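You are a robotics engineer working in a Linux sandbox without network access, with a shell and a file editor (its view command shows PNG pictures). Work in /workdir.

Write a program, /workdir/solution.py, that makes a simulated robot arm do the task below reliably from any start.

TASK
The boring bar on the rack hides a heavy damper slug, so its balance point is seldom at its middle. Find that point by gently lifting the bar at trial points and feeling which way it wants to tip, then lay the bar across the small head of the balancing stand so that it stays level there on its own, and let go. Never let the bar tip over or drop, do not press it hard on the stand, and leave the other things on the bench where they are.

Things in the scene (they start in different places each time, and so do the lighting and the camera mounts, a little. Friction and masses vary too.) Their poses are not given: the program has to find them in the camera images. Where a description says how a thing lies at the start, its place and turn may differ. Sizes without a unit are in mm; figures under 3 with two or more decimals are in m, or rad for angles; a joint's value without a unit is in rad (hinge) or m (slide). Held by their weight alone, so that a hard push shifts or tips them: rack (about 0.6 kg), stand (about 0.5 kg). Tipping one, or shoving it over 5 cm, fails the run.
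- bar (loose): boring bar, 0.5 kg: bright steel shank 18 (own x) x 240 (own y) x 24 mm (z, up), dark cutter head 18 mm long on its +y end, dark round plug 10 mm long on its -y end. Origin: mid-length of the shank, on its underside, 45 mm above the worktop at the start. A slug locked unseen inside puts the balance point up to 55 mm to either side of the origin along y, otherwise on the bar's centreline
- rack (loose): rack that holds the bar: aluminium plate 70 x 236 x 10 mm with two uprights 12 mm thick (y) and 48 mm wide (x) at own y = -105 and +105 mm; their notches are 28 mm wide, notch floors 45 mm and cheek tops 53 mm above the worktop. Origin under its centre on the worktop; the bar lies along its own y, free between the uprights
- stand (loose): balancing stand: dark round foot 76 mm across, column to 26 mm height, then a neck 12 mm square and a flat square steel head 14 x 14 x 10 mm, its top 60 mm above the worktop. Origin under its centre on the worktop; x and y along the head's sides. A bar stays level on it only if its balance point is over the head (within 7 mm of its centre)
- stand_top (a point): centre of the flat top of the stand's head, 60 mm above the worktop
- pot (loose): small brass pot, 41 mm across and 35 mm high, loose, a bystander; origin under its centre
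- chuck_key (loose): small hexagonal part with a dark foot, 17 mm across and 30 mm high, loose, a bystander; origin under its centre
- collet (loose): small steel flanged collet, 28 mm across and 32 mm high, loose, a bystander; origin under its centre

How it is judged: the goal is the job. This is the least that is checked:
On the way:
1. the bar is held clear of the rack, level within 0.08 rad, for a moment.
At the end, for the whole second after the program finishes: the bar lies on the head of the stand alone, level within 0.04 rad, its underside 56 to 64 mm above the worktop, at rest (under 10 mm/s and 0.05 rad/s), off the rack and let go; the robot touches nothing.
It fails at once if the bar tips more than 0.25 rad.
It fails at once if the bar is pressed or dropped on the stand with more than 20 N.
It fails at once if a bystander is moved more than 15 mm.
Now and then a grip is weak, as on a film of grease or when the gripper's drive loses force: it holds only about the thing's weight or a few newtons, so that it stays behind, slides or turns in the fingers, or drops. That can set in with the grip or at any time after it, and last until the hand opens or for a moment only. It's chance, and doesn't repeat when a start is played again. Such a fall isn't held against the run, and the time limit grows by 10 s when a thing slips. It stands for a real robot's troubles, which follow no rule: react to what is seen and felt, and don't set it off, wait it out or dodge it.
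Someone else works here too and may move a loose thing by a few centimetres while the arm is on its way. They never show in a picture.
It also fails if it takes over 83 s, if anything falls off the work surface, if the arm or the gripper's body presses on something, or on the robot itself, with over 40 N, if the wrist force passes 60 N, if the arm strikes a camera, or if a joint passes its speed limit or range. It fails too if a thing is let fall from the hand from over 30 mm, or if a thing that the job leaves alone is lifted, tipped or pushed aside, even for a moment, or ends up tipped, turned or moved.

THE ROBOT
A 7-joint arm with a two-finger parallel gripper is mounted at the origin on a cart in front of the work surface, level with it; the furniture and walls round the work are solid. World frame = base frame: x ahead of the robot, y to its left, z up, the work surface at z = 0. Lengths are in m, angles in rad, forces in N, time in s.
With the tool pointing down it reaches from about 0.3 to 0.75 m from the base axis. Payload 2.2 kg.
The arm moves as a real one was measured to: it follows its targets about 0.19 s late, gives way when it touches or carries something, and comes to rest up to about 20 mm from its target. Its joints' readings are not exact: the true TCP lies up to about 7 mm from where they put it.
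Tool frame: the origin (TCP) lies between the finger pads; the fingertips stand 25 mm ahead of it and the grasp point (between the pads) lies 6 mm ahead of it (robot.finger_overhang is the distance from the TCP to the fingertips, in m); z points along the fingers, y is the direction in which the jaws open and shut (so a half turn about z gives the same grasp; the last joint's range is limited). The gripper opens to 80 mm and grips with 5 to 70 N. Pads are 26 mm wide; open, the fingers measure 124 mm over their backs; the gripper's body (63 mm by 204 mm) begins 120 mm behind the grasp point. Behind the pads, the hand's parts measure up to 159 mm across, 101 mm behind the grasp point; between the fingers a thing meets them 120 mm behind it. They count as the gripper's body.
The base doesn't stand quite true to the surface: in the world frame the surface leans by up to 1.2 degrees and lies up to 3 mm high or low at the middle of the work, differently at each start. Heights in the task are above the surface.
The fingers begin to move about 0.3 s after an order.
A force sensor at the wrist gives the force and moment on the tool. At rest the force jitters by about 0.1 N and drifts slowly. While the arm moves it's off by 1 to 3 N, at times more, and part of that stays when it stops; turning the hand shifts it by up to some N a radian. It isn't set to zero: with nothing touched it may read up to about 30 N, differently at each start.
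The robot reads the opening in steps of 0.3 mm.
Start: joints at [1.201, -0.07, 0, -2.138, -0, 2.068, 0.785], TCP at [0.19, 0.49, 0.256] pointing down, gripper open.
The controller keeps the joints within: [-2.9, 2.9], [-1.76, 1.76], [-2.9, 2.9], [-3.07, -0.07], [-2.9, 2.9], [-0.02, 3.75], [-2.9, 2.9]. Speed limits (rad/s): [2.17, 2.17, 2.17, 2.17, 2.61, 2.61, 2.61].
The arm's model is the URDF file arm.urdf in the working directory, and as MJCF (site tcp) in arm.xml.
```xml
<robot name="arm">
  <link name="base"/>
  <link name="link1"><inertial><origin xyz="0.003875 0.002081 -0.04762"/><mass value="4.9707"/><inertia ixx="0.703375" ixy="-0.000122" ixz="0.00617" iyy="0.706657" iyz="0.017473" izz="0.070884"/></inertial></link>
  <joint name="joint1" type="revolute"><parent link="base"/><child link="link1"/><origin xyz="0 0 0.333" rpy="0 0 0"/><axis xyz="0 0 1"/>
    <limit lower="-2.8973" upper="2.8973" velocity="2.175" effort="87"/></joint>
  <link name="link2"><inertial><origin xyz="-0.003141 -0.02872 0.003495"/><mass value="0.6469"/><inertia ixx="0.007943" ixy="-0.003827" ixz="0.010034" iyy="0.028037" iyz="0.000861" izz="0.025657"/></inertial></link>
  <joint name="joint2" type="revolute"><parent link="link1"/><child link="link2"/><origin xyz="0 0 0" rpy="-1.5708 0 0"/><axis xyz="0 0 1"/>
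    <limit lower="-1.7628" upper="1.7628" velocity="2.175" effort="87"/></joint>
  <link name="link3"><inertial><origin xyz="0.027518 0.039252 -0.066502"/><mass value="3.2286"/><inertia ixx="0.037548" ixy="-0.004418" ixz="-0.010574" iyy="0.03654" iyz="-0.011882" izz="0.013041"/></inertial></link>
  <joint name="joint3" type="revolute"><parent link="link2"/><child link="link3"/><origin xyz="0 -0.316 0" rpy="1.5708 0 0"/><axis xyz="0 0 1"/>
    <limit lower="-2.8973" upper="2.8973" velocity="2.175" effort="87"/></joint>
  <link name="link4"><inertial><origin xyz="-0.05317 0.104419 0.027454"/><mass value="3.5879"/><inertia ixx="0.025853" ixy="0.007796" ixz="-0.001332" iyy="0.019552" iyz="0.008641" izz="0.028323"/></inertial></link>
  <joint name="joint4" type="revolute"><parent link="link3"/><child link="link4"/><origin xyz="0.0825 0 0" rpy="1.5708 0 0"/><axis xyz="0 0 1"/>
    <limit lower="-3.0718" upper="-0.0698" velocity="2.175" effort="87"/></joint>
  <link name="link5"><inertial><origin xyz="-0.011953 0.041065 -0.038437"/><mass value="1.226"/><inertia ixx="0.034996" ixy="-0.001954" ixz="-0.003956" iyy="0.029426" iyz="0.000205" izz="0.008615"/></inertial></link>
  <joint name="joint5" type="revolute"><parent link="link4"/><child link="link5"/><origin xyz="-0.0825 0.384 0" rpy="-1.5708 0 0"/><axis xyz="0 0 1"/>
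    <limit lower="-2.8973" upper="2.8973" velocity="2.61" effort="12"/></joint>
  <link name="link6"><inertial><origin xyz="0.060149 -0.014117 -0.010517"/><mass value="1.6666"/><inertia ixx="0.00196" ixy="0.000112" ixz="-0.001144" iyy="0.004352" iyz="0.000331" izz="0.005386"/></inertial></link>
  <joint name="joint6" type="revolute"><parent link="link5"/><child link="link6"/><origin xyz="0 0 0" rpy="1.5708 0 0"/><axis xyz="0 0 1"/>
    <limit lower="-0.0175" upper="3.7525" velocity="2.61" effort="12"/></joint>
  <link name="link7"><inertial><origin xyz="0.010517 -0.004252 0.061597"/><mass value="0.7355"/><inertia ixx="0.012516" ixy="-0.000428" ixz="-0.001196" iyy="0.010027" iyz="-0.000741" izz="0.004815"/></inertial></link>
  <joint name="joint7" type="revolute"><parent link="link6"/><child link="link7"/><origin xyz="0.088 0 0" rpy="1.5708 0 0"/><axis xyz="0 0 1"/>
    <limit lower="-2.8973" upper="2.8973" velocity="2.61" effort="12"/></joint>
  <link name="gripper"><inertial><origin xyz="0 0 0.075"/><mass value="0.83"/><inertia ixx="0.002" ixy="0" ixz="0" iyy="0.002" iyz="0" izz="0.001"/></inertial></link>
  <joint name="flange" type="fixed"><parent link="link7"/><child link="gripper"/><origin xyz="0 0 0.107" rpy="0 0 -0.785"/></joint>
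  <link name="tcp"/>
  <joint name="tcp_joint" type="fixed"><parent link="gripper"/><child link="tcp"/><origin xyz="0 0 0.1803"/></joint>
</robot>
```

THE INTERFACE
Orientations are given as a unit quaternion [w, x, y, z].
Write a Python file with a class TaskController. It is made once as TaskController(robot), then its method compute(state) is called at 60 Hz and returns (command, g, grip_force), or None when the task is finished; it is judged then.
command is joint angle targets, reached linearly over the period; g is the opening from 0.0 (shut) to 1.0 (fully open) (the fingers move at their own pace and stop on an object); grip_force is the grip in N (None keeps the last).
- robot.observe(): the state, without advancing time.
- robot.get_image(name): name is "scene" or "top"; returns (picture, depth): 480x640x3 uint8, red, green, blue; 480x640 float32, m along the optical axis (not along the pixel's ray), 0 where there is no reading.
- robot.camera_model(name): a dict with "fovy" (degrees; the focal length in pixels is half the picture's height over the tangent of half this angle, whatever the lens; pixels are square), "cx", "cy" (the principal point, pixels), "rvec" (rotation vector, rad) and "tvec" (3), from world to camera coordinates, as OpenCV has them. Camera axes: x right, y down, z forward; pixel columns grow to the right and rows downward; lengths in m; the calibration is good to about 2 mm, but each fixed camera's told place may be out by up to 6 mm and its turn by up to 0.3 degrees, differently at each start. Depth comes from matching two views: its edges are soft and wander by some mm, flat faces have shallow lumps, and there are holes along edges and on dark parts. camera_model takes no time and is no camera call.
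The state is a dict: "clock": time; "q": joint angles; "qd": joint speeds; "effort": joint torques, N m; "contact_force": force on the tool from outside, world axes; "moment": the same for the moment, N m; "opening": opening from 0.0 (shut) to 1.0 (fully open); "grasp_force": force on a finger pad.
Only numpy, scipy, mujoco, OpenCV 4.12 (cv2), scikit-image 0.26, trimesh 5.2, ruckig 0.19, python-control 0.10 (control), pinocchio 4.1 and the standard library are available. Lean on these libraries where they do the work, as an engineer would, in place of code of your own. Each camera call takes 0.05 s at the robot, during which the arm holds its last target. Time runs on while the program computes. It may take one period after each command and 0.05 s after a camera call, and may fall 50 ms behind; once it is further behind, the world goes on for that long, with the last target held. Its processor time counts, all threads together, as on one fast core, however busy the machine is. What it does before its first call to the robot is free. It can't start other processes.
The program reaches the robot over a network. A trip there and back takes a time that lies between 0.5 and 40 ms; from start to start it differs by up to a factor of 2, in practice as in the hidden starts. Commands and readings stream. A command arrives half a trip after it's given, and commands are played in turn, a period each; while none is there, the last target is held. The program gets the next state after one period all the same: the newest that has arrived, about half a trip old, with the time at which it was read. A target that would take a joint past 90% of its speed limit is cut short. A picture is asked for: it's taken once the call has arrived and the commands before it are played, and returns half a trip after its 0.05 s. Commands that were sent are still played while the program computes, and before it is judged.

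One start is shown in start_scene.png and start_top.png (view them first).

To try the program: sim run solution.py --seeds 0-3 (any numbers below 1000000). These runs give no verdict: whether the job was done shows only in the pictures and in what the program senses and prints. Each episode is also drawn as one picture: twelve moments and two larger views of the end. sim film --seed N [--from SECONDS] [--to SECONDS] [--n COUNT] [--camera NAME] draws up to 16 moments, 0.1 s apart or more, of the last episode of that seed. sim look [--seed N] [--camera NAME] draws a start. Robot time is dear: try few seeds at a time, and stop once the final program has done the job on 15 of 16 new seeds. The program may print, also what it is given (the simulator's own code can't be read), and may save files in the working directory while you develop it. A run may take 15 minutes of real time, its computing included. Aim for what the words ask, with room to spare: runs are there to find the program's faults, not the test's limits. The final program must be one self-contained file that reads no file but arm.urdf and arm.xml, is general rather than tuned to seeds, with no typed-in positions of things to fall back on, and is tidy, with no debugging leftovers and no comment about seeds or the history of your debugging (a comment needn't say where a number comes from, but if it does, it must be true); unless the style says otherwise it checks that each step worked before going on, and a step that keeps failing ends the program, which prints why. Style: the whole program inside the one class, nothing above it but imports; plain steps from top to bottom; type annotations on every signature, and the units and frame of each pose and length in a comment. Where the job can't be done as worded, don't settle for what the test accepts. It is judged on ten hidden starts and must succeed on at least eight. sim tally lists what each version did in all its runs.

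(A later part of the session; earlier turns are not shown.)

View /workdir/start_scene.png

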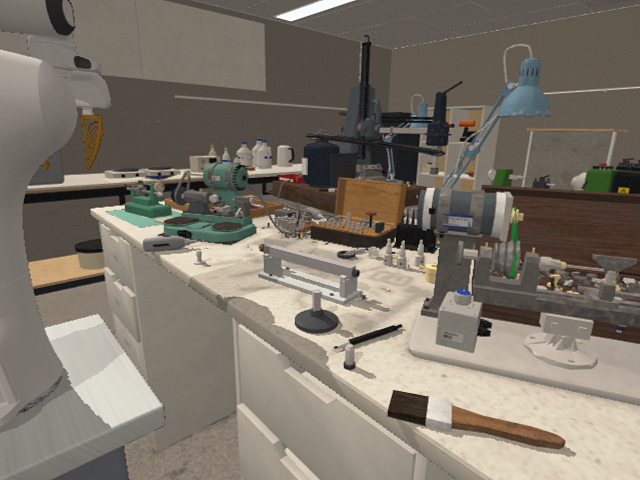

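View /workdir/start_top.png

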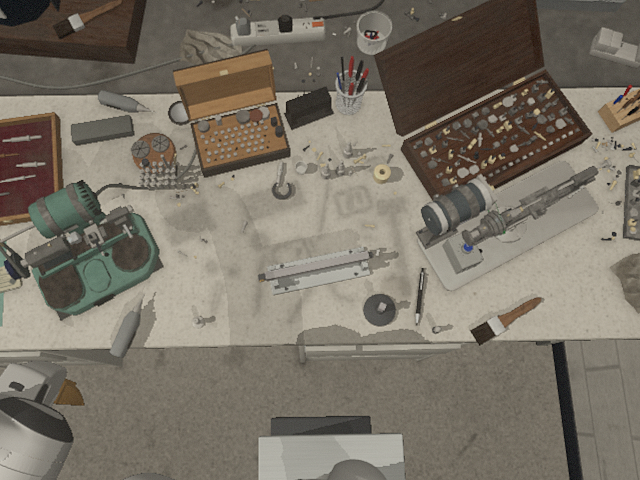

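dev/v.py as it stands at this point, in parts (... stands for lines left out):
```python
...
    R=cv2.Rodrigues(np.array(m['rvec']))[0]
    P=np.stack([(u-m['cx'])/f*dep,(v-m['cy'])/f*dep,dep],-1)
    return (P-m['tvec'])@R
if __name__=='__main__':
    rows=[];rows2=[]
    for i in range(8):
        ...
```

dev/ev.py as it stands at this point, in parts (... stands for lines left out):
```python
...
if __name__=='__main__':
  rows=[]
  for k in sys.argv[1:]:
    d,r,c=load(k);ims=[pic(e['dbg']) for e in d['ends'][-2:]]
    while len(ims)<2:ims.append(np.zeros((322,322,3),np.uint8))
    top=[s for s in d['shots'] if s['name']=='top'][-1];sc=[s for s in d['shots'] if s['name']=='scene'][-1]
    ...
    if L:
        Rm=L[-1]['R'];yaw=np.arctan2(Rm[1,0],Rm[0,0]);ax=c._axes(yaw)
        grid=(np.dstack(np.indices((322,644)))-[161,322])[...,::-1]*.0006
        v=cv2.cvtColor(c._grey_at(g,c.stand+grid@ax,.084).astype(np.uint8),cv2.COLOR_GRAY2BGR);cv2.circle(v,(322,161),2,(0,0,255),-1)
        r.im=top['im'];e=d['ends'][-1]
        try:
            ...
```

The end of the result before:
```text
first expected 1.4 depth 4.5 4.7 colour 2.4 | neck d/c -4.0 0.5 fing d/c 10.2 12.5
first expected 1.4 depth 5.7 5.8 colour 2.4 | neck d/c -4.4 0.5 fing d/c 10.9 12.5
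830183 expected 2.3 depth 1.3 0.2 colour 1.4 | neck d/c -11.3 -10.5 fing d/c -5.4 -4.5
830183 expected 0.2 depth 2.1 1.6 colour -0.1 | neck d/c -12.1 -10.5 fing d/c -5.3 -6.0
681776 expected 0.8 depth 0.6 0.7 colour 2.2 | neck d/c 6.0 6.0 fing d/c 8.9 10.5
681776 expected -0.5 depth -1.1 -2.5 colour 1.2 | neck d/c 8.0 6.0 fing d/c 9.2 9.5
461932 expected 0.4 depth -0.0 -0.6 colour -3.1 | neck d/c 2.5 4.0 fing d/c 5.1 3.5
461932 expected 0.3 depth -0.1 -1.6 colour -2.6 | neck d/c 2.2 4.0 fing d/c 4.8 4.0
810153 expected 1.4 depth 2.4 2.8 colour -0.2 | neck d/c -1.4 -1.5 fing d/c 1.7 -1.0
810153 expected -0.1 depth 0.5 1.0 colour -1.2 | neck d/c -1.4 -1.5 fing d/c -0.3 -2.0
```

View /workdir/dev/a.png

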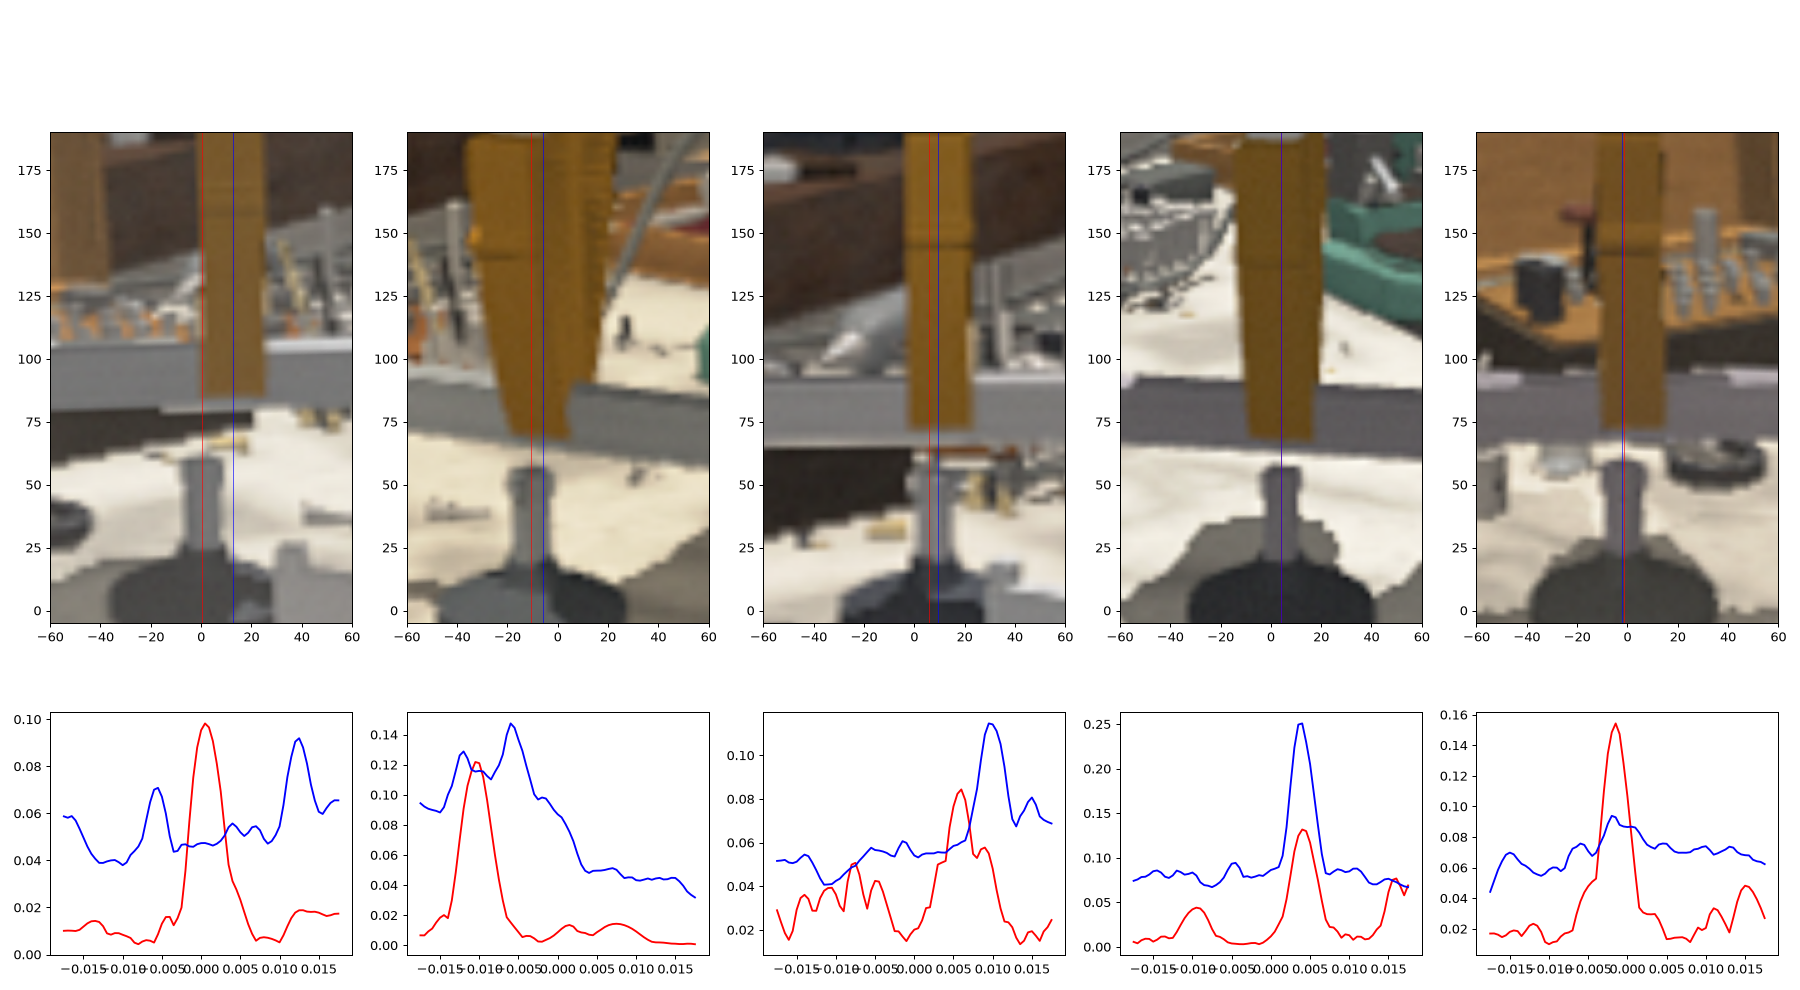

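```bash
cd /workdir; cat > solution.py <<'E'
from collections import deque
from typing import Any, Callable, Generator, NamedTuple, Optional

import cv2
import mujoco
import numpy as np
from scipy import ndimage, optimize, stats
from scipy.spatial.transform import Rotation


class TaskController:
    """Finds the boring bar's balance point by feel and lays the bar on the stand.

    Units: m, rad, N, s. Everything is in the world (base) frame unless said otherwise.
    A "place" is a world [x, y], and a "height" is measured up from the worktop.
    A "pose" is [x, y, height, yaw, pitch] of the point between the fingertips: yaw is the
    heading of the tool's x axis, along which the held bar lies, and pitch is how far that
    axis rises from the worktop. The bar's "right end" is the one opposite to its heading.
    """

    class Setback(Exception):
        """A step did not work; the message says why."""

    class Bar(NamedTuple):
        centre: np.ndarray  # m, place of mid-length
        underside: float  # m, height at mid-length
        yaw: float  # rad, heading of the long axis
        pitch: float  # rad, rise of the long axis

    Steps = Generator[None, None, Any]  # each yield lasts one control period
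    DT = 1 / 60  # s

    # The things: sizes and heights in m, weight in N.
    BAR_LENGTH, BAR_WIDTH, BAR_HEIGHT, BAR_WEIGHT = 0.268, 0.018, 0.024, 4.9
    NOTCH_HEIGHT, STAND_HEIGHT, FOOT_RADIUS = 0.045, 0.060, 0.038

    # Handling.
    JAW_SPAN, OPEN_GAP = 0.080, 0.052  # m between the pads: widest, and to go round the bar
    GRIP_FORCE = 50.0  # N
    TIP_MARGIN = 0.005  # m, fingertips above the bar's underside, so that they miss the head
    TRIAL_LIFT = 0.011  # m, just clear of the rack's cheeks
    CARRY_HEIGHT = 0.088  # m, of the fingertips
    BALANCED = 0.005  # m, a grip this near to the balance point is good for carrying
    SHOW_YAWS = (1.55, 2.70)  # rad, the two headings at which the bar is weighed and pictured

    # The arm's impedance (per joint, and Cartesian at the flange), friction and delay,
    # estimated from logged motion.
    JOINT_STIFFNESS = np.diag([40.0, 30, 50, 25, 35, 25, 10])  # N m/rad
    JOINT_DAMPING = np.diag([4.0, 6, 5, 5, 3, 2, 1])  # N m s/rad
    FLANGE_STIFFNESS = np.diag([400.0, 400, 400, 15, 15, 15])  # N/m, N m/rad
    FLANGE_DAMPING = np.diag([37.0, 37, 37, 2, 2, 2])  # N s/m, N m s/rad
    FRICTION = np.array([0.97, 1.2, 0.78, 1.0, 0.75, 0.74, 0.54])  # N m
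    DELAY = 9  # periods

    # Overhead maps cover the arm's reach: rows run along world x, columns along world y.
    MAP_CORNER, MAP_CELL, MAP_SHAPE = np.array([0.25, -0.45]), 0.003, (200, 340)  # m, m, cells
    REACH = 0.76  # m from the base axis

    def __init__(self, robot: Any) -> None:
        self.model = mujoco.MjModel.from_xml_path("arm.xml")
        self.data = mujoco.MjData(self.model)
        self.robot = robot
        self.cameras = {name: self._camera(name) for name in ("top", "scene")}
        self.state = robot.observe()

        # What is known of the bench.
        self.slope, self.level = np.zeros(2), 0.0  # the worktop is z = slope . place + level (m)
        self.worktop_as_seen: dict[str, np.ndarray] = {}  # per camera: its own slope and level
        self.bench_grey: np.ndarray  # the top picture without the arm
        self.bench_heights: np.ndarray  # m, the map made from it
        self.bar: TaskController.Bar  # where it was last seen lying
        self.stand: np.ndarray  # m, place of the head as the top camera sees it
        self.landmarks: dict[str, np.ndarray] = {}  # m, see _landmark
        self.spots_used: list[np.ndarray] = []  # m, places at which the bar has been turned
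        self.camera_error = np.zeros(2)  # m, the hand's place as seen from the top less as read

        # What is known by feel.
        self.empty_force = 0.0  # N, z reading with nothing in the hand
        self.empty_moments = np.zeros((2, 2))  # N m, xy readings likewise, per showing heading
        self.turns = 1  # how often the held bar is turned
        self.weight = self.BAR_WEIGHT  # N
        self.balance = 0.0  # m, the grip's offset from the bar's mid-length, along its heading
        self.lever = np.zeros(2)  # m, balance point from the tool axis, along and across the bar
        self.first_gap = 0.0  # m between the pads just after gripping
        self.recent_forces = deque([self.state["contact_force"][2]] * 5, 5)  # N, z readings

        # Motion.
        self.target = self.aside = self._pose()  # poses: wanted now, and out of the cameras' way
        self.gap = self.JAW_SPAN  # m, ordered between the pads
        self.load = 0.0  # N, weight in the hand for which the servo allows
        self.frozen = False  # the last command is repeated, so that the arm stands quite still
        self.command = self.q_ref = np.array(self.state["q"])  # rad
        self.qd_ref = np.zeros(7)  # rad/s
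        self.recent_refs = deque([self.q_ref] * self.DELAY, self.DELAY)
        self.bias_torque = np.zeros(7)  # N m, integral action
        self.steps = self._job()

    def compute(self, state: dict) -> Optional[tuple[np.ndarray, float, float]]:
        self.state = state
        self.recent_forces.append(state["contact_force"][2])
        try:
            next(self.steps)
        except StopIteration:
            print("Done: the bar lies level on the stand.")
            return None
        except self.Setback as why:
            print(f"Giving up: {why}.")
            return None
        self._servo()
        return self.command, self.gap / self.JAW_SPAN, self.GRIP_FORCE

    # ------------------------------------------------------------------ the job

    def _job(self) -> Steps:
        self._find_worktop()
        self.target = self.aside = self._pose()
        self._survey()
        yield from self._touch_worktop()
        yield from self._weigh_empty_hand()
        for attempt in range(5):
            try:
                if attempt > 0:
                    yield from self._recover()
                if not self._holding():
                    if self._bar_rests_on_stand():
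                        return
                    yield from self._reach_bar()
                    yield from self._grip_at_balance_point()
                yield from self._locate_balance_point()
                yield from self._bring_over_stand()
                yield from self._lay_on_stand()
                yield from self._let_go()
                return
            except self.Setback as why:
                print(f"Setback at {self.state['clock']:.1f} s: {why}.")
        raise self.Setback("five attempts failed")

    def _touch_worktop(self) -> Steps:
        """Cameras and joint readings disagree by some mm, so the worktop's level is felt."""
        spot = self._free_spot()
        self.gap = 0.030
        yield from self._move([*spot, 0.10, self.SHOW_YAWS[1], 0])
        yield from self._move([*spot, 0.022, self.SHOW_YAWS[1], 0])
        yield from self._wait(0.3)
        if not (yield from self._descend(lowest=-0.022, speed=0.012, force=2.5)):
            raise self.Setback("the worktop was not felt")
        self.level += self._pose()[2]
        yield from self._stay()
        yield from self._rise(self.CARRY_HEIGHT)

    def _weigh_empty_hand(self) -> Steps:
        """Notes the moment at the two showing headings without the bar.

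        Each move leaves a small error in the reading. If the repeats scatter, the turn with
        the bar will be made twice as well.
        """
        moments = np.zeros((2, 2, 2))  # N m: repeat, heading, xy
        for repeat in (0, 1):
            for side in (1, 0):
                yield from self._move([*self.target[:3], self.SHOW_YAWS[side], 0])
                yield from self._settle()
                _, moments[repeat, side] = yield from self._feel()
        self.empty_moments = moments.mean(axis=0)
        self.turns = 2 if np.sqrt(np.mean((moments[0] - moments[1]) ** 2)) > 0.0045 else 1

    def _reach_bar(self) -> Steps:
        """Ends with the open fingers just above the bar, having made sure it is still there."""
        self.gap = self.OPEN_GAP
        for _ in range(4):
            if not self._has_moved("bar"):
                pose = self._grip_pose()
                pose[2] = max(pose[2] + 0.045, self.CARRY_HEIGHT + 0.01)
                yield from self._move(pose)
                yield from self._wait(0.2)
                if not self._has_moved("bar"):
                    return
            print("The bar has been moved; looking again.")
            yield from self._step_aside_and_survey()
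        raise self.Setback("the bar keeps moving")

    def _grip_at_balance_point(self) -> Steps:
        """Lifts the bar a little at trial points until it no longer wants to tip."""
        for _ in range(5):
            if (yield from self._move(self._grip_pose(), stop=self._bump_guard(), speed=0.12)):
                raise self.Setback("the fingers met something on their way to the bar")
            yield from self._settle()
            self.empty_force, empty_moment = yield from self._feel()
            yield from self._centre_and_grip()
            rest = self.target.copy()
            yield from self._move(rest + [0, 0, self.TRIAL_LIFT, 0, 0], load=self.BAR_WEIGHT)
            yield from self._wait(0.5)
            force, moment = yield from self._feel()
            if self.empty_force - force > 0.75 * self.BAR_WEIGHT and self._grip_is_sound():
                self.weight = self.empty_force - force
                lever = self._lever(moment - empty_moment) @ self._heading(rest[3])
                print(f"Trial lift at {self.balance * 1e3:+.0f} mm: {self.weight:.1f} N, "
                      f"acting {lever * 1e3:+.1f} mm from there.")
                if abs(lever) < self.BALANCED:
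                    return
                self.balance = float(np.clip(self.balance + lever, -0.075, 0.075))
            else:
                print(f"Trial lift at {self.balance * 1e3:+.0f} mm: the grip gave way.")
            yield from self._descend(lowest=rest[2] - 0.004, speed=0.012, force=1.5)
            yield from self._unload()
            yield from self._open(0.040)
        raise self.Setback("no trial lift came out balanced")

    def _centre_and_grip(self) -> Steps:
        """Closes most of the way, steps towards whichever pad met the bar, and then grips."""
        along, across = self._axes(self.target[3])
        untouched = self.state["moment"][:2] @ along
        self.frozen, self.gap = True, self.BAR_WIDTH + 0.007
        offset = 0.0  # m, of the bar to the left of the tool axis
        for _ in range(90):
            yield
            push = self.state["moment"][:2] @ along - untouched
            if offset == 0.0 and abs(push) > 0.08:
                offset = np.sign(push) * (self._gap() - self.BAR_WIDTH) / 2
            if self._gap() < self.gap + 0.001:
                break
        if offset != 0.0:
            self.bar = self.bar._replace(centre=self.bar.centre + offset * across)
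            yield from self._move(self._grip_pose())
        self.gap = 0.0
        for _ in range(60):
            yield
            if self.state["grasp_force"] > 0.8 * self.GRIP_FORCE:
                break
        yield from self._wait(0.15)
        self.first_gap = self._gap()
        if not self.BAR_WIDTH - 0.007 < self.first_gap < self.BAR_HEIGHT + 0.001:
            yield from self._open(self.OPEN_GAP)
            raise self.Setback(f"the jaws closed to {self.first_gap * 1e3:.0f} mm, not on the bar")
        if self.first_gap > self.BAR_WIDTH + 0.002:
            print("The bar has rolled onto its side; it will be balanced that way up.")

    def _locate_balance_point(self) -> Steps:
        """Turns the held bar over free bench, weighing and picturing it before and after.

        The change of moment gives the balance point's lever about the tool axis, free of the
        sensor's bias and the base's lean. The swing of the bar's end gives the place of the
        tool axis as the top camera sees it, which is the camera that located the stand.
        """
        yield from self._carry([*self.target[:2], self.CARRY_HEIGHT, self.target[3], 0])
        reach = self.BAR_LENGTH / 2 + self.balance  # m, from the tool axis to the right end
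        spot = self._free_spot(reach)
        self.spots_used.append(spot)
        terms, readings = [], []  # xy vectors as complex numbers, so that a product turns them
        for side in (0, 1) * self.turns:
            yield from self._carry([*spot, self.CARRY_HEIGHT, self.SHOW_YAWS[side], 0])
            yield from self._settle()
            _, moment = yield from self._feel()
            self._check_held()
            pose = self._pose()
            terms.append([np.exp(1j * pose[3]), 1])  # a part turning with the hand, a part fixed
            readings.append([complex(*self._lever(moment - self.empty_moments[side])),
                             complex(*(self._find_bar_end(pose, reach) - pose[:2]))])
        (lever, end), (_, error) = np.linalg.lstsq(terms, readings, rcond=None)[0]
        if abs(lever.imag) > 0.005 or abs(end.imag) > 0.004 or abs(error) > 0.025:
            raise self.Setback("the readings before and after turning the bar disagree")
        self.lever = np.array([lever.real, lever.imag / 2])  # across: halfway to the centreline
        self.camera_error = np.array([error.real, error.imag])
        print(f"The balance point is {lever.real * 1e3:+.1f} mm from the grip.")

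    def _bring_over_stand(self) -> Steps:
        """Ends with the balance point above the head, having made sure the stand is still there."""
        spot = self.target.copy()
        doubtful = self._has_moved("stand") or np.isnan(self.landmarks["stand"]).any()
        for _ in range(4):
            if doubtful:
                print("The stand may have been moved; looking again.")
                yield from self._look_for_stand(spot)
            yaw = self._placing_yaw()
            place = self.stand - self.camera_error - self.lever @ self._axes(yaw)
            yield from self._carry([*place, self.CARRY_HEIGHT, yaw, 0])
            yield from self._wait(0.3)
            doubtful = self._has_moved("stand")
            if not doubtful:
                return
        raise self.Setback("the stand keeps moving")

    def _look_for_stand(self, spot: np.ndarray) -> Steps:
        """Uncovers the stand for the top camera: from the pose spot, or else from its right."""
        bearing = max(np.arctan2(self.stand[1], self.stand[0]) - 0.5, -0.1)  # rad, about the base
        for lookout in (spot, [*0.45 * self._heading(bearing), *spot[2:]]):
            yield from self._carry(lookout)
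            yield from self._wait(0.2)
            try:
                self._note_stand(*self._picture("top"))
                return
            except self.Setback as why:
                print(f"From here {why}.")
        raise self.Setback("the stand was not found again")

    def _lay_on_stand(self) -> Steps:
        """Trims the aim by the side view, then lowers the bar until the stand bears its weight."""
        self._check_held()
        sunk, droop = self._bar_in_fingers()
        miss = self._miss_seen_from_side()
        if np.linalg.norm(miss) > 0.010:
            raise self.Setback("the two cameras disagree on where the stand's head is")
        pose = self.target - [*0.75 * miss, 0, 0, 0]
        if abs(droop) > 0.06:
            print(f"The bar has turned {droop:+.2f} rad in the fingers; levelling it.")
            pose[:2] -= (self.BAR_HEIGHT / 2 - self.TIP_MARGIN) * droop * self._heading(pose[3])
            pose[4] = -droop
            yield from self._carry(pose)
        contact = self.STAND_HEIGHT + self.TIP_MARGIN + sunk  # m, fingertips' height on contact
        pose[2] = contact + 0.008
        if (yield from self._move(pose, stop=self._bump_guard(), speed=0.04)):
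            raise self.Setback("the bar met something above the stand")
        yield from self._settle()
        self._check_held()
        if self._has_moved("stand"):
            raise self.Setback("the stand is no longer under the bar")
        self.empty_force = np.mean(self.recent_forces) + self.weight
        if not (yield from self._descend(lowest=contact - 0.014, speed=0.006, force=1.2)):
            raise self.Setback("the stand was not felt under the bar")
        yield from self._unload()
        yield from self._wait(0.2)

    def _let_go(self) -> Steps:
        """Opens slowly, withdraws upwards and looks at how the bar lies."""
        for gap in np.linspace(self._gap(), self._gap() + 0.008, 40):
            self.gap = gap
            yield
        yield from self._open(self.OPEN_GAP)
        yield from self._rise(0.15)
        yield from self._wait(1.5)
        top = self.STAND_HEIGHT + self.BAR_HEIGHT
        edge = self._top_edge(self.stand, self.target[3], top, 0.0, self._stations())
        if edge is None or abs(edge[0] - top) > 0.013 or abs(edge[1]) > 0.07:
            raise self.Setback("the bar is not seen lying level on the stand")

    def _recover(self) -> Steps:
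        """Stops; if the bar is no longer in hand, gets clear and looks where things lie now."""
        self.target, self.frozen = self.target.copy(), False
        yield from self._wait(0.3)
        if not self._holding():
            yield from self._open(self.OPEN_GAP)
            yield from self._step_aside_and_survey()

    def _step_aside_and_survey(self) -> Steps:
        yield from self._rise(0.14)
        yield from self._move(self.aside)
        yield from self._wait(0.2)
        self._survey()

    def _bar_rests_on_stand(self) -> bool:
        offset = self._axes(self.bar.yaw) @ (self.stand - self.bar.centre)  # m, along and across
        return bool(np.all(np.abs(offset) < [0.075, 0.012]) and abs(self.bar.pitch) < 0.05
                    and abs(self.bar.underside - self.STAND_HEIGHT) < 0.009)

    def _grip_pose(self) -> np.ndarray:
        """The pose that puts the fingers astride the present guess of the balance point."""
        bar = self.bar
        height = bar.underside + self.balance * np.sin(bar.pitch) + self.TIP_MARGIN
        place = bar.centre + self.balance * self._heading(bar.yaw) - self.camera_error
        return np.array([*place, height, bar.yaw, bar.pitch])

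    # ------------------------------------------------------------------ choosing places

    def _free_spot(self, reach: Optional[float] = None) -> np.ndarray:
        """A place over bare bench where the top camera looks in under the wrist's right side.

        With reach (m, from the tool axis to the bar's right end), the held bar should also have
        nothing under it, and that end a light background, at both showing headings.
        """
        places = self._map_places()[::4, ::4].reshape(-1, 2)
        distance, camera = np.linalg.norm(places, axis=1), self.cameras["top"]["position"]
        view = places @ [-camera[1], camera[0]] / distance  # m, camera right of the arm's plane
        view -= 0.085 if reach is None else np.interp(reach, [0.07, 0.12], [0.108, 0.075])
        usable = (view > 0) & (view < 0.03) & (np.abs(distance - 0.57) < 0.06)
        places, view = places[usable], view[usable]
        darkest = ndimage.minimum_filter(cv2.blur(self.bench_grey, (2, 2)), 15)
        lightness = np.minimum(darkest / np.median(self._sample("top", darkest, places, 0.0)), 0.85)
        score = self._room(0.009, places, 0.09) + self._sample("top", lightness, places, 0.0) - 8 * view
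        if reach is not None:
            lines = self._bar_lines(places, np.array(self.SHOW_YAWS))
            score += (4 * self._room(self.CARRY_HEIGHT - 0.025, lines, 0.03).min(axis=2)
                      + 0.3 * self._room(0.012, lines, 0.02).min(axis=2)
                      + 2 * self._sample("top", lightness, lines[:, :, 0], self.CARRY_HEIGHT)).sum(axis=1)
            for used in self.spots_used:
                score -= 0.5 * (np.linalg.norm(places - used, axis=1) < 0.03)
        return places[score.argmax()]

    def _placing_yaw(self) -> float:
        """A heading (rad) at which the bar has room on the stand, best side-on to the scene camera."""
        turns = np.linspace(-0.7, 0.6, 27)
        yaws = self._sight_yaw() + np.pi / 2 + turns
        lines = self._bar_lines(self.stand[None], yaws)[0]
        lines = lines[:, np.linalg.norm(lines[0] - self.stand, axis=1) > 0.05]
        score = 8 * self._room(0.075, lines, 0.05).min(axis=1) + self._room(0.028, lines, 0.02).min(axis=1)
        return yaws[np.argmax(score - np.abs(turns))]

    def _room(self, height: float, places: np.ndarray, enough: float) -> np.ndarray:
        """Distance from places to the nearest thing over height (m), as a share of enough (m)."""
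        clear = np.abs(cv2.GaussianBlur(self.bench_heights, (0, 0), 1)) < height
        cells = np.moveaxis((places - self.MAP_CORNER) / self.MAP_CELL, -1, 0)
        room = ndimage.map_coordinates(ndimage.distance_transform_edt(clear), cells, order=1, mode="nearest")
        return np.minimum(room * self.MAP_CELL / enough, 1)

    def _bar_lines(self, places: np.ndarray, yaws: np.ndarray) -> np.ndarray:
        """Places along the bar from its right end, were it held at places: [place, yaw, point]."""
        along = np.linspace(-0.5, 0.5, 15) * self.BAR_LENGTH - self.balance
        return places[:, None, None] + along[:, None] * self._heading(yaws)[:, None]

    # ------------------------------------------------------------------ feeling

    def _feel(self) -> Steps:
        """Mean readings at rest: the z force (N), and the xy moment (N m) about the wrist less
        that of the hand's own weight and of the load, taken to hang on the tool axis."""
        self.frozen = True
        yield from self._wait(0.15)
        readings = []
        for _ in range(24):
            yield
            readings.append([self.state["contact_force"][2], *self.state["moment"]])
        tip, tool = self._kinematics(self.state["q"])
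        wrist, down = self.data.body("link7").xpos, -self._worktop_axes()[:, 2]
        weights = [(self.data.body(name).xipos, 9.81 * self.model.body(name).mass[0])
                   for name in ("link7", "gripper")]
        weights.append((tip - tool[:, 2] * (self.BAR_HEIGHT / 2 - self.TIP_MARGIN), self.load))
        known = sum(np.cross(point - wrist, weight * down) for point, weight in weights)
        mean = np.mean(readings, axis=0)
        return mean[0], (mean[1:] - known)[:2]

    def _lever(self, moment: np.ndarray) -> np.ndarray:
        """The xy offset (m) at which the bar's weight makes this xy moment (N m)."""
        return np.array([moment[1], -moment[0]]) / self.weight

    def _bump_guard(self) -> Callable[[], bool]:
        """A test of whether the hand is being pushed up more than it is now."""
        start = np.mean(self.recent_forces)

        def bumped() -> bool:
            return np.mean(self.recent_forces) - start > 6.0

        return bumped

    def _gap(self) -> float:
        """Distance (m) between the pads."""
        return self.state["opening"] * self.JAW_SPAN

    def _holding(self) -> bool:
        return self.gap == 0.0 and self._gap() > self.BAR_WIDTH / 3

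    def _lost_bar(self) -> bool:
        return not self._holding()

    def _grip_is_sound(self) -> bool:
        """The pads press as ordered, and have not closed further as they do on a sliding bar."""
        return self.state["grasp_force"] > 0.8 * self.GRIP_FORCE and self._gap() > self.first_gap - 0.002

    def _check_held(self) -> None:
        if self._lost_bar():
            raise self.Setback("the bar slipped out of the fingers")

    # ------------------------------------------------------------------ moving

    def _move(self, goal: Any, stop: Optional[Callable[[], bool]] = None,
              load: Optional[float] = None, speed: float = 0.25) -> Steps:
        """Minimum-jerk move to a pose, blending to a new load (N). True if stop cut it short."""
        start, start_load = self.target.copy(), self.load
        span = np.asarray(goal, float) - start
        if np.abs(span).max() < 1e-4:
            return False
        duration = 0.6 + max(np.linalg.norm(span[:3]) / speed, np.abs(span[3:]).max() / 1.2)
        self.frozen = False
        for t in np.linspace(0, 1, int(duration / self.DT))[1:]:
            self.target = start + t ** 3 * (10 - 15 * t + 6 * t * t) * span
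            if load is not None:
                self.load = start_load + min(2 * t, 1) * (load - start_load)
            yield
            if stop is not None and stop():
                return True
        return False

    def _carry(self, goal: Any) -> Steps:
        """Moves the held bar to a pose."""
        yield from self._move(goal, stop=self._lost_bar, speed=0.2)
        self._check_held()

    def _rise(self, height: float) -> Steps:
        """Moves straight up to height (m), unless already above it."""
        yield from self._move([*self.target[:2], max(height, self.target[2]), *self.target[3:]])

    def _descend(self, lowest: float, speed: float, force: float) -> Steps:
        """Sinks at speed (m/s) and freezes: True when pushed back by force (N), False on reaching
        the height lowest (m) first."""
        self.frozen, touched = False, False
        earlier = deque([np.mean(self.recent_forces)] * 90, 90)
        while self.target[2] > lowest and not touched:
            self.target = self.target - [0, 0, speed * self.DT, 0, 0]
            yield
            earlier.append(np.mean(self.recent_forces))
            touched = earlier[-1] - np.median(earlier) > force
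        self.frozen = True
        return touched

    def _unload(self) -> Steps:
        """Eases off the frozen arm's upward pull until the wrist no longer carries the bar."""
        jacobian, stiffness, _ = self._impedance()
        per_newton = np.linalg.solve(stiffness, jacobian[2])  # rad of command per N upwards
        for _ in range(180):
            carried = self.empty_force - np.mean(self.recent_forces)
            if carried < 0.8:
                return
            self.command = self.command - 2.5 * self.DT * carried * per_newton
            yield
        raise self.Setback("nothing took the bar's weight")

    def _open(self, gap: float) -> Steps:
        """Opens the jaws to gap (m) with the arm still."""
        self.frozen, self.gap = True, gap
        for _ in range(120):
            yield
            if self._gap() > gap - 0.006:
                self.load = 0.0
                yield from self._stay()
                return
        raise self.Setback("the jaws did not open")

    def _stay(self) -> Steps:
        """Takes the pose in which the frozen arm stands as its target."""
        self.target = self._pose()
        yield

    def _settle(self) -> Steps:
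        """Waits, two seconds at most, for the arm to come to rest on its target."""
        self.frozen = False
        yield from self._wait(0.3)
        for _ in range(100):
            error = np.abs(self._pose() - self.target)
            if max(error[:3]) < 0.0007 and max(error[3:]) < 0.004 and max(abs(self.state["qd"])) < 0.008:
                return
            yield
        if max(error[:3]) > 0.004:
            raise self.Setback("the arm did not reach its target")

    def _wait(self, seconds: float) -> Steps:
        for _ in range(round(seconds / self.DT)):
            yield

    def _servo(self) -> None:
        """Sets the joint command that makes the soft, sticky arm follow the target pose."""
        q_ref = self._inverse_kinematics(self.target)
        qd_ref = np.zeros(7) if self.frozen else (q_ref - self.q_ref) / self.DT
        qdd_ref = np.clip((qd_ref - self.qd_ref) / self.DT, -6, 6)
        error = self.recent_refs[0] - self.state["q"]
        self.q_ref, self.qd_ref = q_ref, qd_ref
        self.recent_refs.append(q_ref)
        if self.frozen:
            return
        error /= 1 + (np.abs(qd_ref).max() / 0.3) ** 2  # at speed, it is mostly a timing error
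        jacobian, stiffness, damping = self._impedance()
        inertial = np.zeros(7)
        mujoco.mj_crb(self.model, self.data)
        mujoco.mj_mulM(self.model, self.data, inertial, qdd_ref)
        self.bias_torque += 2.5 * self.DT * stiffness @ error
        friction = 0.8 * self.FRICTION * np.tanh(qd_ref / 0.004 + error / 0.001)
        torque = self.bias_torque + friction + damping @ qd_ref + inertial + jacobian[2] * self.load
        self.command = q_ref + 0.4 * error + np.linalg.solve(stiffness, torque)

    # ------------------------------------------------------------------ geometry

    def _impedance(self) -> tuple[np.ndarray, np.ndarray, np.ndarray]:
        """The flange's Jacobian and the joint-space stiffness and damping at the reference."""
        self._kinematics(self.q_ref)
        jac = np.zeros((6, 7))
        mujoco.mj_jacBody(self.model, self.data, jac[:3], jac[3:], self.model.body("gripper").id)
        return (jac, self.JOINT_STIFFNESS + jac.T @ self.FLANGE_STIFFNESS @ jac,
                self.JOINT_DAMPING + jac.T @ self.FLANGE_DAMPING @ jac)

    def _kinematics(self, q: np.ndarray) -> tuple[np.ndarray, np.ndarray]:
        """World xyz (m) of the point between the fingertips, and the tool's rotation matrix."""
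        self.data.qpos[:] = q
        mujoco.mj_kinematics(self.model, self.data)
        mujoco.mj_comPos(self.model, self.data)
        tool = self.data.site("tcp").xmat.reshape(3, 3).copy()
        return self.data.site("tcp").xpos + self.robot.finger_overhang * tool[:, 2], tool

    def _inverse_kinematics(self, pose: np.ndarray) -> np.ndarray:
        """Joint angles (rad) by Newton steps from the last reference; joint 3 stays put."""
        goal = self._point(pose[:2], pose[2])
        turn = self._worktop_axes() @ Rotation.from_euler("xyz", [np.pi, -pose[4], pose[3]]).as_matrix()
        q, jac, free = self.q_ref.copy(), np.zeros((6, 7)), [0, 1, 3, 4, 5, 6]
        for _ in range(2):
            tip, tool = self._kinematics(q)
            mujoco.mj_jac(self.model, self.data, jac[:3], jac[3:], tip, self.model.body("gripper").id)
            error = np.r_[goal - tip, Rotation.from_matrix(turn @ tool.T).as_rotvec()]
            q[free] += np.linalg.solve(jac[:, free], error)
        return q

    def _pose(self) -> np.ndarray:
        """The pose that the joint readings give."""
        tip, tool = self._kinematics(self.state["q"])
        along = self._worktop_axes().T @ tool[:, 0]
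        yaw = np.arctan2(along[1], along[0])
        return np.array([*tip[:2], tip[2] - self._point(tip[:2], 0.0)[2],
                         yaw + 2 * np.pi * (yaw < -np.pi / 2), np.arcsin(along[2])])

    def _point(self, places: np.ndarray, heights: Any) -> np.ndarray:
        """World xyz (m) of places at heights (m)."""
        z = places @ self.slope + self.level + heights
        return np.concatenate([places, z[..., None]], axis=-1)

    def _worktop_axes(self) -> np.ndarray:
        """Rotation matrix from worktop axes (z along its normal) to world axes."""
        return Rotation.from_rotvec([self.slope[1], -self.slope[0], 0]).as_matrix()

    def _heading(self, yaw: Any) -> np.ndarray:
        """The xy direction of a heading (rad)."""
        return np.stack([np.cos(yaw), np.sin(yaw)], axis=-1)

    def _axes(self, yaw: float) -> np.ndarray:
        """Rows: the xy directions along a heading (rad) and across it, to the left."""
        return self._heading(np.array([yaw, yaw + np.pi / 2]))

    def _sight_yaw(self) -> float:
        """The heading (rad) from the scene camera to the stand."""
        sight = self.stand - self.cameras["scene"]["position"][:2]
        return np.arctan2(sight[1], sight[0])

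    def _map_places(self) -> np.ndarray:
        """The place of every map cell."""
        return np.dstack(np.indices(self.MAP_SHAPE)) * self.MAP_CELL + self.MAP_CORNER

    # ------------------------------------------------------------------ seeing: pictures

    def _camera(self, name: str) -> dict[str, np.ndarray]:
        """A camera's world xyz (m), its pixels' world rays (per m of depth) and its projection."""
        told = self.robot.camera_model(name)
        focal = 240 / np.tan(np.radians(told["fovy"]) / 2)
        lens = np.array([[focal, 0, told["cx"]], [0, focal, told["cy"]], [0, 0, 1]])
        turn = Rotation.from_rotvec(told["rvec"]).as_matrix()
        rows, columns = np.mgrid[:480, :640]
        rays = np.dstack([columns, rows, np.ones_like(rows)]) @ np.linalg.inv(lens).T @ turn
        return {"position": -turn.T @ told["tvec"], "rays": rays.astype(np.float32),
                "projection": lens @ np.c_[turn, told["tvec"]]}

    def _picture(self, name: str) -> tuple[np.ndarray, np.ndarray]:
        """A colour picture, and its depth points near the bench as rows of x, y and height (m)."""
        colour, depth = self.robot.get_image(name)
        camera, seen = self.cameras[name], depth > 0
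        points = camera["rays"][seen] * depth[seen][:, None] + camera["position"].astype(np.float32)
        cell = (points[:, :2] - self.MAP_CORNER) / self.MAP_CELL
        mapped = np.all((cell > 0) & (cell < np.subtract(self.MAP_SHAPE, 1)), axis=1)
        points = points[mapped & (points[:, 2] > -0.04) & (points[:, 2] < 0.25)]
        plane = self.worktop_as_seen.get(name, np.zeros(3))
        points[:, 2] -= points[:, :2] @ plane[:2] + plane[2]
        return colour.astype(np.float32), points

    def _sample(self, name: str, picture: np.ndarray, places: np.ndarray, heights: Any) -> np.ndarray:
        """The values of a camera's one-channel picture at places and heights (m)."""
        projection = self.cameras[name]["projection"]
        u, v, w = np.moveaxis(self._point(places, heights) @ projection[:, :3].T + projection[:, 3], -1, 0)
        return ndimage.map_coordinates(picture, [v / w, u / w], order=1, mode="nearest")

    def _height_map(self, points: np.ndarray) -> np.ndarray:
        """Mean height (m) per map cell; small holes are filled, and wide gaps read -0.02."""
        cells = np.rint((points[:, :2] - self.MAP_CORNER) / self.MAP_CELL).astype(int)
        index, size = np.ravel_multi_index(cells.T, self.MAP_SHAPE), np.prod(self.MAP_SHAPE)
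        count = np.bincount(index, minlength=size).reshape(self.MAP_SHAPE)
        total = np.bincount(index, points[:, 2], size).reshape(self.MAP_SHAPE)
        distance, nearest = ndimage.distance_transform_edt(count == 0, return_indices=True)
        heights = (total / np.maximum(count, 1))[tuple(nearest)]
        return np.where(distance < 5, heights, -0.02).astype(np.float32)

    def _find_worktop(self) -> None:
        """Fits a plane to each camera's points; their mean is the first guess of the worktop."""
        for name in self.cameras:
            points = self._picture(name)[1]
            points = points[np.abs(points[:, 2]) < 0.035][::3].astype(float)
            terms = np.c_[points[:, :2], np.ones(len(points))]
            misfit = points[:, 2] - np.median(points[:, 2])
            for limit in (0.012, 0.008, 0.006, 0.005, 0.005):
                flat = np.abs(misfit) < limit
                plane = np.linalg.lstsq(terms[flat], points[flat, 2], rcond=None)[0]
                misfit = points[:, 2] - terms @ plane
            self.worktop_as_seen[name] = plane
        mean = np.mean(list(self.worktop_as_seen.values()), axis=0)
        self.slope, self.level = mean[:2], mean[2]

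    # ------------------------------------------------------------------ seeing: from above

    def _survey(self) -> None:
        """Locates the bar and the stand, with up to three pictures; the arm must be aside."""
        for tries_left in (2, 1, 0):
            colour, points = self._picture("top")
            self.bench_grey, self.bench_heights = colour.mean(axis=2), self._height_map(points)
            try:
                self.bar = self._find_bar(points)
                self.landmarks["bar"] = self._landmark("bar")
                self._note_stand(colour, points)
                return
            except self.Setback:
                if not tries_left:
                    raise

    def _note_stand(self, colour: np.ndarray, points: np.ndarray) -> None:
        self.stand = self._find_stand(colour.mean(axis=2), self._height_map(points))
        self.landmarks["stand"] = self._landmark("stand")

    def _find_ridge(self) -> tuple[np.ndarray, float]:
        """Rough place and heading (rad) of the best bar-long, narrow ridge in the height map."""
        heights = np.clip(cv2.GaussianBlur(self.bench_heights, (0, 0), 1), 0, 0.11)
        disc = cv2.getStructuringElement(cv2.MORPH_ELLIPSE, (13, 13))
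        ridges = np.minimum(cv2.morphologyEx(heights, cv2.MORPH_TOPHAT, disc), 0.025)
        places = self._map_places()
        ridges[np.linalg.norm(places, axis=2) > self.REACH] = 0
        half, candidates = int(self.BAR_LENGTH / 2 / self.MAP_CELL), []
        for yaw in 0.2 + np.linspace(0, np.pi, 60, endpoint=False):
            rows, columns = np.rint(half * self._heading(yaw)).astype(int)
            line = np.zeros((2 * half + 1, 2 * half + 1), np.float32)
            cv2.line(line, (half - columns, half - rows), (half + columns, half + rows), 1.0)
            score = cv2.filter2D(ridges, -1, line / line.sum(), borderType=cv2.BORDER_CONSTANT)
            candidates.append((score.max(), yaw, places.reshape(-1, 2)[score.argmax()]))
        score, yaw, centre = max(candidates)
        if score < 0.009:
            raise self.Setback("the bar is not to be seen")
        return centre, yaw

    def _find_bar(self, points: np.ndarray) -> Bar:
        """The bar as it lies, on the rack or where it has fallen, from the top camera's points."""
        centre, yaw = self._find_ridge()
        for _ in range(3):
            along, across = self._axes(yaw) @ (points[:, :2] - centre).T
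            crest = (np.abs(along) < 0.10) & (np.abs(across) < 0.005)
            if crest.sum() < 50:
                raise self.Setback("the bar is not seen clearly")
            rise, top = np.polyfit(along[crest], points[crest, 2], 1)
            upper = (np.abs(points[:, 2] - top - rise * along) < 0.010) & (points[:, 2] > 0.010)
            upper &= (np.abs(across) < 0.016) & (np.abs(along) < 0.155)
            body = upper & (np.abs(along) < 0.12)
            if body.sum() < 50:
                raise self.Setback("the bar is not seen clearly")
            skew, side = np.polyfit(along[body], across[body], 1)
            middle = np.percentile(along[upper], [1, 99]).mean()
            centre, yaw = centre + [middle, side] @ self._axes(yaw), yaw + skew
        top += 0.008  # the soft edges of so narrow a face read low
        edge = self._top_edge(centre, yaw, top, rise, np.arange(-0.11, 0.10, 0.01))
        top, pitch = (top, rise) if edge is None else edge
        underside = max(top - self.BAR_HEIGHT, 0.0)
        for support in (0.0, self.NOTCH_HEIGHT):
            if -0.010 < underside - support < 0.005 and abs(pitch) < 0.06:
                underside, pitch = support, 0.0
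        return self.Bar(centre, underside, yaw, pitch)

    def _find_stand(self, grey: np.ndarray, heights: np.ndarray) -> np.ndarray:
        """The place of the stand's head, from its foot: a low, dark disc with a raised centre."""
        places, rim_height = self._map_places(), 0.003  # m
        shade = np.log(self._sample("top", grey, places, rim_height) + 1)
        radius = np.hypot(*(np.indices((33, 33)) - 16)) * self.MAP_CELL

        def ring_mean(chart: np.ndarray, inner: float, outer: float) -> np.ndarray:
            ring = ((radius >= inner) & (radius < outer)).astype(np.float32)
            return cv2.filter2D(chart, -1, ring / ring.sum())

        contrast = ring_mean(shade, 0.040, 0.047) - ring_mean(shade, 0.026, 0.036)
        low = ring_mean(np.clip(heights, 0, 0.04), 0.028, 0.040) < 0.022
        raised = ring_mean(heights, 0, 0.010) > 0.015
        contrast *= low & raised & (np.linalg.norm(places, axis=2) < self.REACH)
        if contrast.max() < 0.3:
            raise self.Setback("the stand is not to be seen")
        centre = places.reshape(-1, 2)[contrast.argmax()]

        def off_circle(middle: np.ndarray, rim: np.ndarray) -> np.ndarray:
            return np.linalg.norm(rim - middle, axis=1) - self.FOOT_RADIUS

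        spokes = self._heading(np.linspace(0, 2 * np.pi, 72, endpoint=False))
        radii = self.FOOT_RADIUS + np.arange(-0.008, 0.008, 0.0002)
        for _ in range(2):
            profiles = self._sample("top", grey, centre + spokes[:, None] * radii[:, None], rim_height)
            steps = ndimage.gaussian_filter1d(np.sqrt(profiles), 5, axis=1, order=1)
            fit = optimize.least_squares(off_circle, centre, loss="cauchy", f_scale=0.0007,
                                         args=(centre + spokes * radii[steps.argmax(axis=1), None],))
            centre = fit.x
        if np.mean(np.abs(fit.fun) < 0.0015) < 0.55:
            raise self.Setback("the stand's foot is not seen clearly")
        return centre + self.STAND_HEIGHT * self._worktop_axes()[:2, 2]

    def _find_bar_end(self, pose: np.ndarray, reach: float) -> np.ndarray:
        """The place, as the top camera sees it, of the right end of the shank held at pose.

        An outline of the end (top face, dark plug, sides, background) is slid over the picture,
        about reach (m) from the hand, to where these regions, each of one shade, explain it best.
        """
        height, step = pose[2] - self.TIP_MARGIN + self.BAR_HEIGHT, 0.0005  # m: top face, cell
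        axes, anchor = self._axes(pose[3]), np.array([34, 40])  # the end's cell in the outline
        guess = pose[:2] - (reach - 0.012) * axes[0]
        grid = (np.dstack(np.indices((161, 161))) - 80) * step  # m, along and across the bar
        grey = self._picture("top")[0].mean(axis=2)
        patch = np.log(self._sample("top", grey, guess + grid @ axes, height) + 1)
        sight = self.cameras["top"]["position"] - self._point(guess, height)
        parallax = axes @ sight[:2] / sight[2]  # shift per m below the top face

        def outline(corners: list) -> np.ndarray:
            """Mask of a convex solid given by its corners: along, across, below the top (m)."""
            solid = np.array(corners)
            cells = (solid[:, :2] + solid[:, 2:] * parallax) / step + anchor
            hull = cv2.convexHull(np.rint(cells[:, ::-1] * 16).astype(np.int32))
            return cv2.fillConvexPoly(np.zeros((59, 81), np.float32), hull, 1.0, shift=4) > 0

        def sliding_mean(values: np.ndarray, mask: np.ndarray) -> np.ndarray:
            return cv2.matchTemplate(values, (mask / mask.sum()).astype(np.float32), cv2.TM_CCORR)

        face = [(a, side * (self.BAR_WIDTH - step) / 2, 0) for a in (step / 2, 0.03) for side in (-1, 1)]
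        top = outline(face)
        shank = outline(face + [(a, c, self.BAR_HEIGHT) for a, c, _ in face])
        plug = outline([(a, 0.0075 * np.cos(t), self.BAR_HEIGHT / 2 + 0.0075 * np.sin(t))
                        for a in (-0.0095, 0) for t in np.arange(0, 2 * np.pi, 0.4)]) & ~top
        whole = ndimage.binary_dilation(plug | shank, iterations=9)
        regions = [top, plug, shank & ~top & ~plug, whole & ~shank & ~plug]
        means, mean = [sliding_mean(patch, region) for region in regions], sliding_mean(patch, whole)
        explained = sum((m - mean) ** 2 * region.sum() for m, region in zip(means, regions)) / whole.sum()
        spread = sliding_mean(patch ** 2, whole) - mean ** 2
        fit = explained / (spread + 0.003) * (means[1] < np.minimum(means[0], means[3]) - 0.1)
        if fit.max() < 0.35:
            raise self.Setback("the held bar's end is not to be seen")
        return guess + grid[tuple(anchor + np.unravel_index(fit.argmax(), fit.shape))] @ axes

    # ------------------------------------------------------------------ seeing: from the side

    def _top_edge(self, place: np.ndarray, yaw: float, height: float, pitch: float,
                  stations: np.ndarray) -> Optional[tuple[float, float]]:
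        """The bar's top as the scene camera sees it: its height (m) at place, and its pitch (rad).

        It is sought about the given height and pitch, at stations (m) from place along yaw.
        """
        points = self._picture("scene")[1]
        along, across = self._axes(yaw) @ (points[:, :2] - place).T
        band = 0.028 + 0.15 * np.abs(along)  # m
        near = (np.abs(across) < 0.022) & (np.abs(points[:, 2] - height - along * pitch) < band)
        slices = [(s, points[near & (np.abs(along - s) < 0.006), 2]) for s in stations]
        edge = np.array([(s, np.percentile(heights, 95)) for s, heights in slices if len(heights) > 8])
        if len(edge) < 8:
            return None
        rise, top = stats.theilslopes(edge[:, 1], edge[:, 0], method="joint")[:2]
        return top + 0.002, np.arctan(rise)  # the soft edge reads low

    def _stations(self) -> np.ndarray:
        """Distances (m) along the bar from the grip, leaving out those near the fingers."""
        stations = np.arange(-0.11, 0.11, 0.01) - self.balance
        return stations[np.abs(stations) > 0.035]

    def _bar_in_fingers(self) -> tuple[float, float]:
        """How far the held bar has sunk (m) and turned (rad, rising along the tool's x)."""
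        pose = self._pose()
        top = pose[2] - self.TIP_MARGIN + self.BAR_HEIGHT
        edge = self._top_edge(pose[:2], pose[3], top, pose[4], self._stations())
        if edge is None:
            raise self.Setback("the held bar is not to be seen")
        return max(top - edge[0], 0.0), edge[1] - pose[4]

    def _miss_seen_from_side(self) -> np.ndarray:
        """By how much (m, xy) the hand's target misses the head, across the scene camera's view.

        The near fingertip is found by its colour against the grey bar, and the stand's neck as a
        pair of upright edges. If either is unclear, the miss is taken to be zero.
        """
        colour, pose = self._picture("scene")[0], self._pose()
        left, step = self._axes(self._sight_yaw())[1], 0.0005
        offsets = np.arange(-90, 91) * step  # m, to the left of the stand in the view

        def profile(bottom: float, top: float) -> np.ndarray:
            """Mean colour at each offset, between two heights (m) over the stand."""
            heights, across = np.meshgrid(np.linspace(bottom, top, 12), offsets)
            upright = (heights[..., None] - self.STAND_HEIGHT) * self._worktop_axes()[:2, 2]
            places = self.stand + across[..., None] * left + upright
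            return np.stack([self._sample("scene", channel, places, heights).mean(axis=1)
                             for channel in cv2.split(colour)], axis=1)

        red, _, blue = profile(pose[2] + 0.002, pose[2] + 0.009).T
        orange = red - blue > (np.max(red - blue) + np.percentile(red - blue, 20)) / 2
        shades = np.log(profile(0.032, 0.056) + 10)
        edges = np.linalg.norm(ndimage.gaussian_filter1d(shades, 2, axis=0, order=1), axis=1)
        middles = np.arange(55, 126)
        paired = np.sqrt(np.max([edges[middles - half] * edges[middles + half] for half in range(11, 20)], axis=0))
        neck = middles[paired.argmax()]
        if not 0.020 < orange.sum() * step < 0.036 or paired.max() < 1.4 * paired[abs(middles - neck) > 9].max():
            print("The side view is unclear; going by the top camera alone.")
            return np.zeros(2)
        axes = self._axes(pose[3])
        fingertip = (self.BAR_WIDTH / 2 + 0.002) * axes[1]  # m, from the tool axis
        ahead = self.target[:2] - pose[:2] + self.lever @ axes - fingertip
        return (offsets[orange].mean() + ahead @ left - offsets[neck]) * left

    def _landmark(self, thing: str) -> np.ndarray:
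        """A few lengths (m) that fix a thing in the scene camera's depth, relative to where it
        was located; NaN if it does not show there."""
        points = self._picture("scene")[1]
        if thing == "stand":
            neck = points[np.abs(points[:, 2] - 0.043) < 0.015, :2] - self.stand
            neck = neck[np.linalg.norm(neck, axis=1) < 0.028]
            return np.median(neck, axis=0) if len(neck) > 6 else np.full(2, np.nan)
        along, across = self._axes(self.bar.yaw) @ (points[:, :2] - self.bar.centre).T
        above = points[:, 2] - self.bar.underside - along * self.bar.pitch
        body = (np.abs(along) < 0.17) & (np.abs(across) < 0.035) & (np.abs(above - 0.019) < 0.008)
        halves = [across[body & (np.abs(along - middle) < 0.05)] for middle in (-0.06, 0.06)]
        if min(map(len, halves)) < 20:
            return np.full(3, np.nan)
        return np.array([np.percentile(along[body], 3), *map(np.median, halves)])

    def _has_moved(self, thing: str) -> bool:
        """True if, in two pictures running, a thing's landmark differs from the one noted."""
        return not any(np.allclose(self._landmark(thing), self.landmarks[thing], atol=0.007, equal_nan=True)
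                       for _ in range(2))
E
python - <<'E'
s=open('/workdir/dev/wrap.py').read()
i=s.index("    def _find_bar_end");j=s.index("    def _job")
s=s[:i]+'''    def _find_bar_end(self,pose,reach):
        self.ends.append(dict(pose=pose,reach=reach,k=len(self.shots)+1));r=super()._find_bar_end(pose,reach);self.ends[-1]['r']=r;return r
    def _miss_seen_from_side(self):
        m=super()._miss_seen_from_side();print('  miss',round(m@self._axes(self._sight_yaw())[1]*1e3,1),'lever',np.round(self.lever*1e3,1),'cam',np.round(self.camera_error*1e3,1),'turns',self.turns,'yaw off',round(self.target[3]-self._sight_yaw()-np.pi/2,2));return m
    def _bar_in_fingers(self):
        r=super()._bar_in_fingers();print('  in fingers',np.round(r,3));return r
    def _find_bar(self,p):
        r=super()._find_bar(p);print('  bar',np.round(np.hstack(r),3));return r
'''+s[j:]
open('/workdir/dev/wrap.py','w').write(s)
s=open('/workdir/dev/ev.py').read()
i=s.index("def pic(");j=s.index("if __name__")
s=s[:i]+'''def pic(d,c,e):
    g=d['shots'][e['k']-1]['im'][0].mean(2);P=e['pose'];grid=(np.dstack(np.indices((322,322)))-161)*.00025;o=e.get('r',P[:2]-(e['reach']-.012)*c._heading(P[3]))
    im=cv2.cvtColor(c._sample('top',g,o+grid@c._axes(P[3]),P[2]+.019).astype(np.uint8),cv2.COLOR_GRAY2BGR);cv2.rectangle(im,(125,161),(197,210),(0,255,0) if 'r' in e else (0,0,255));return im
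'''+s[j:]
s=s.replace("pic(e['dbg'])","pic(d,c,e)").replace("c._grey_at(g,","c._sample('top',g,")
open('/workdir/dev/ev.py','w').write(s)
E
cat > dev/tm.py <<'E'
from ev import *
for k in sys.argv[1:]:
    d,r,c=load(k);L=[l for l in d['log'] if l['tag']=='_lay_on_stand']
    for s in [s for s in d['shots'] if s['name']=='scene' and L[0]['clock']-.4<s['t']<L[-40]['clock']]:
        r.im=s['im'];c.state=s['s'];c.target=c._pose();c.target[:2]=L[-1]['p'][:2]
        print(k,c._miss_seen_from_side()@c._axes(c._sight_yaw())[1]*1e3)
E
cd dev; python tm.py first 830183 681776 461932 810153
```

```text
first 0.7870826130192766
first 0.5370826130192747
830183 0.8084546669222624
830183 0.30845466692226364
830183 0.9547629162626159
681776 2.2977564288455965
681776 1.7977564288455956
681776 2.576560936281215
461932 -2.264977908312662
461932 -2.5149779083126624
461932 -1.951859810752878
810153 2.8856552607581123
810153 2.8856552607581123
810153 3.3500428458394884
```

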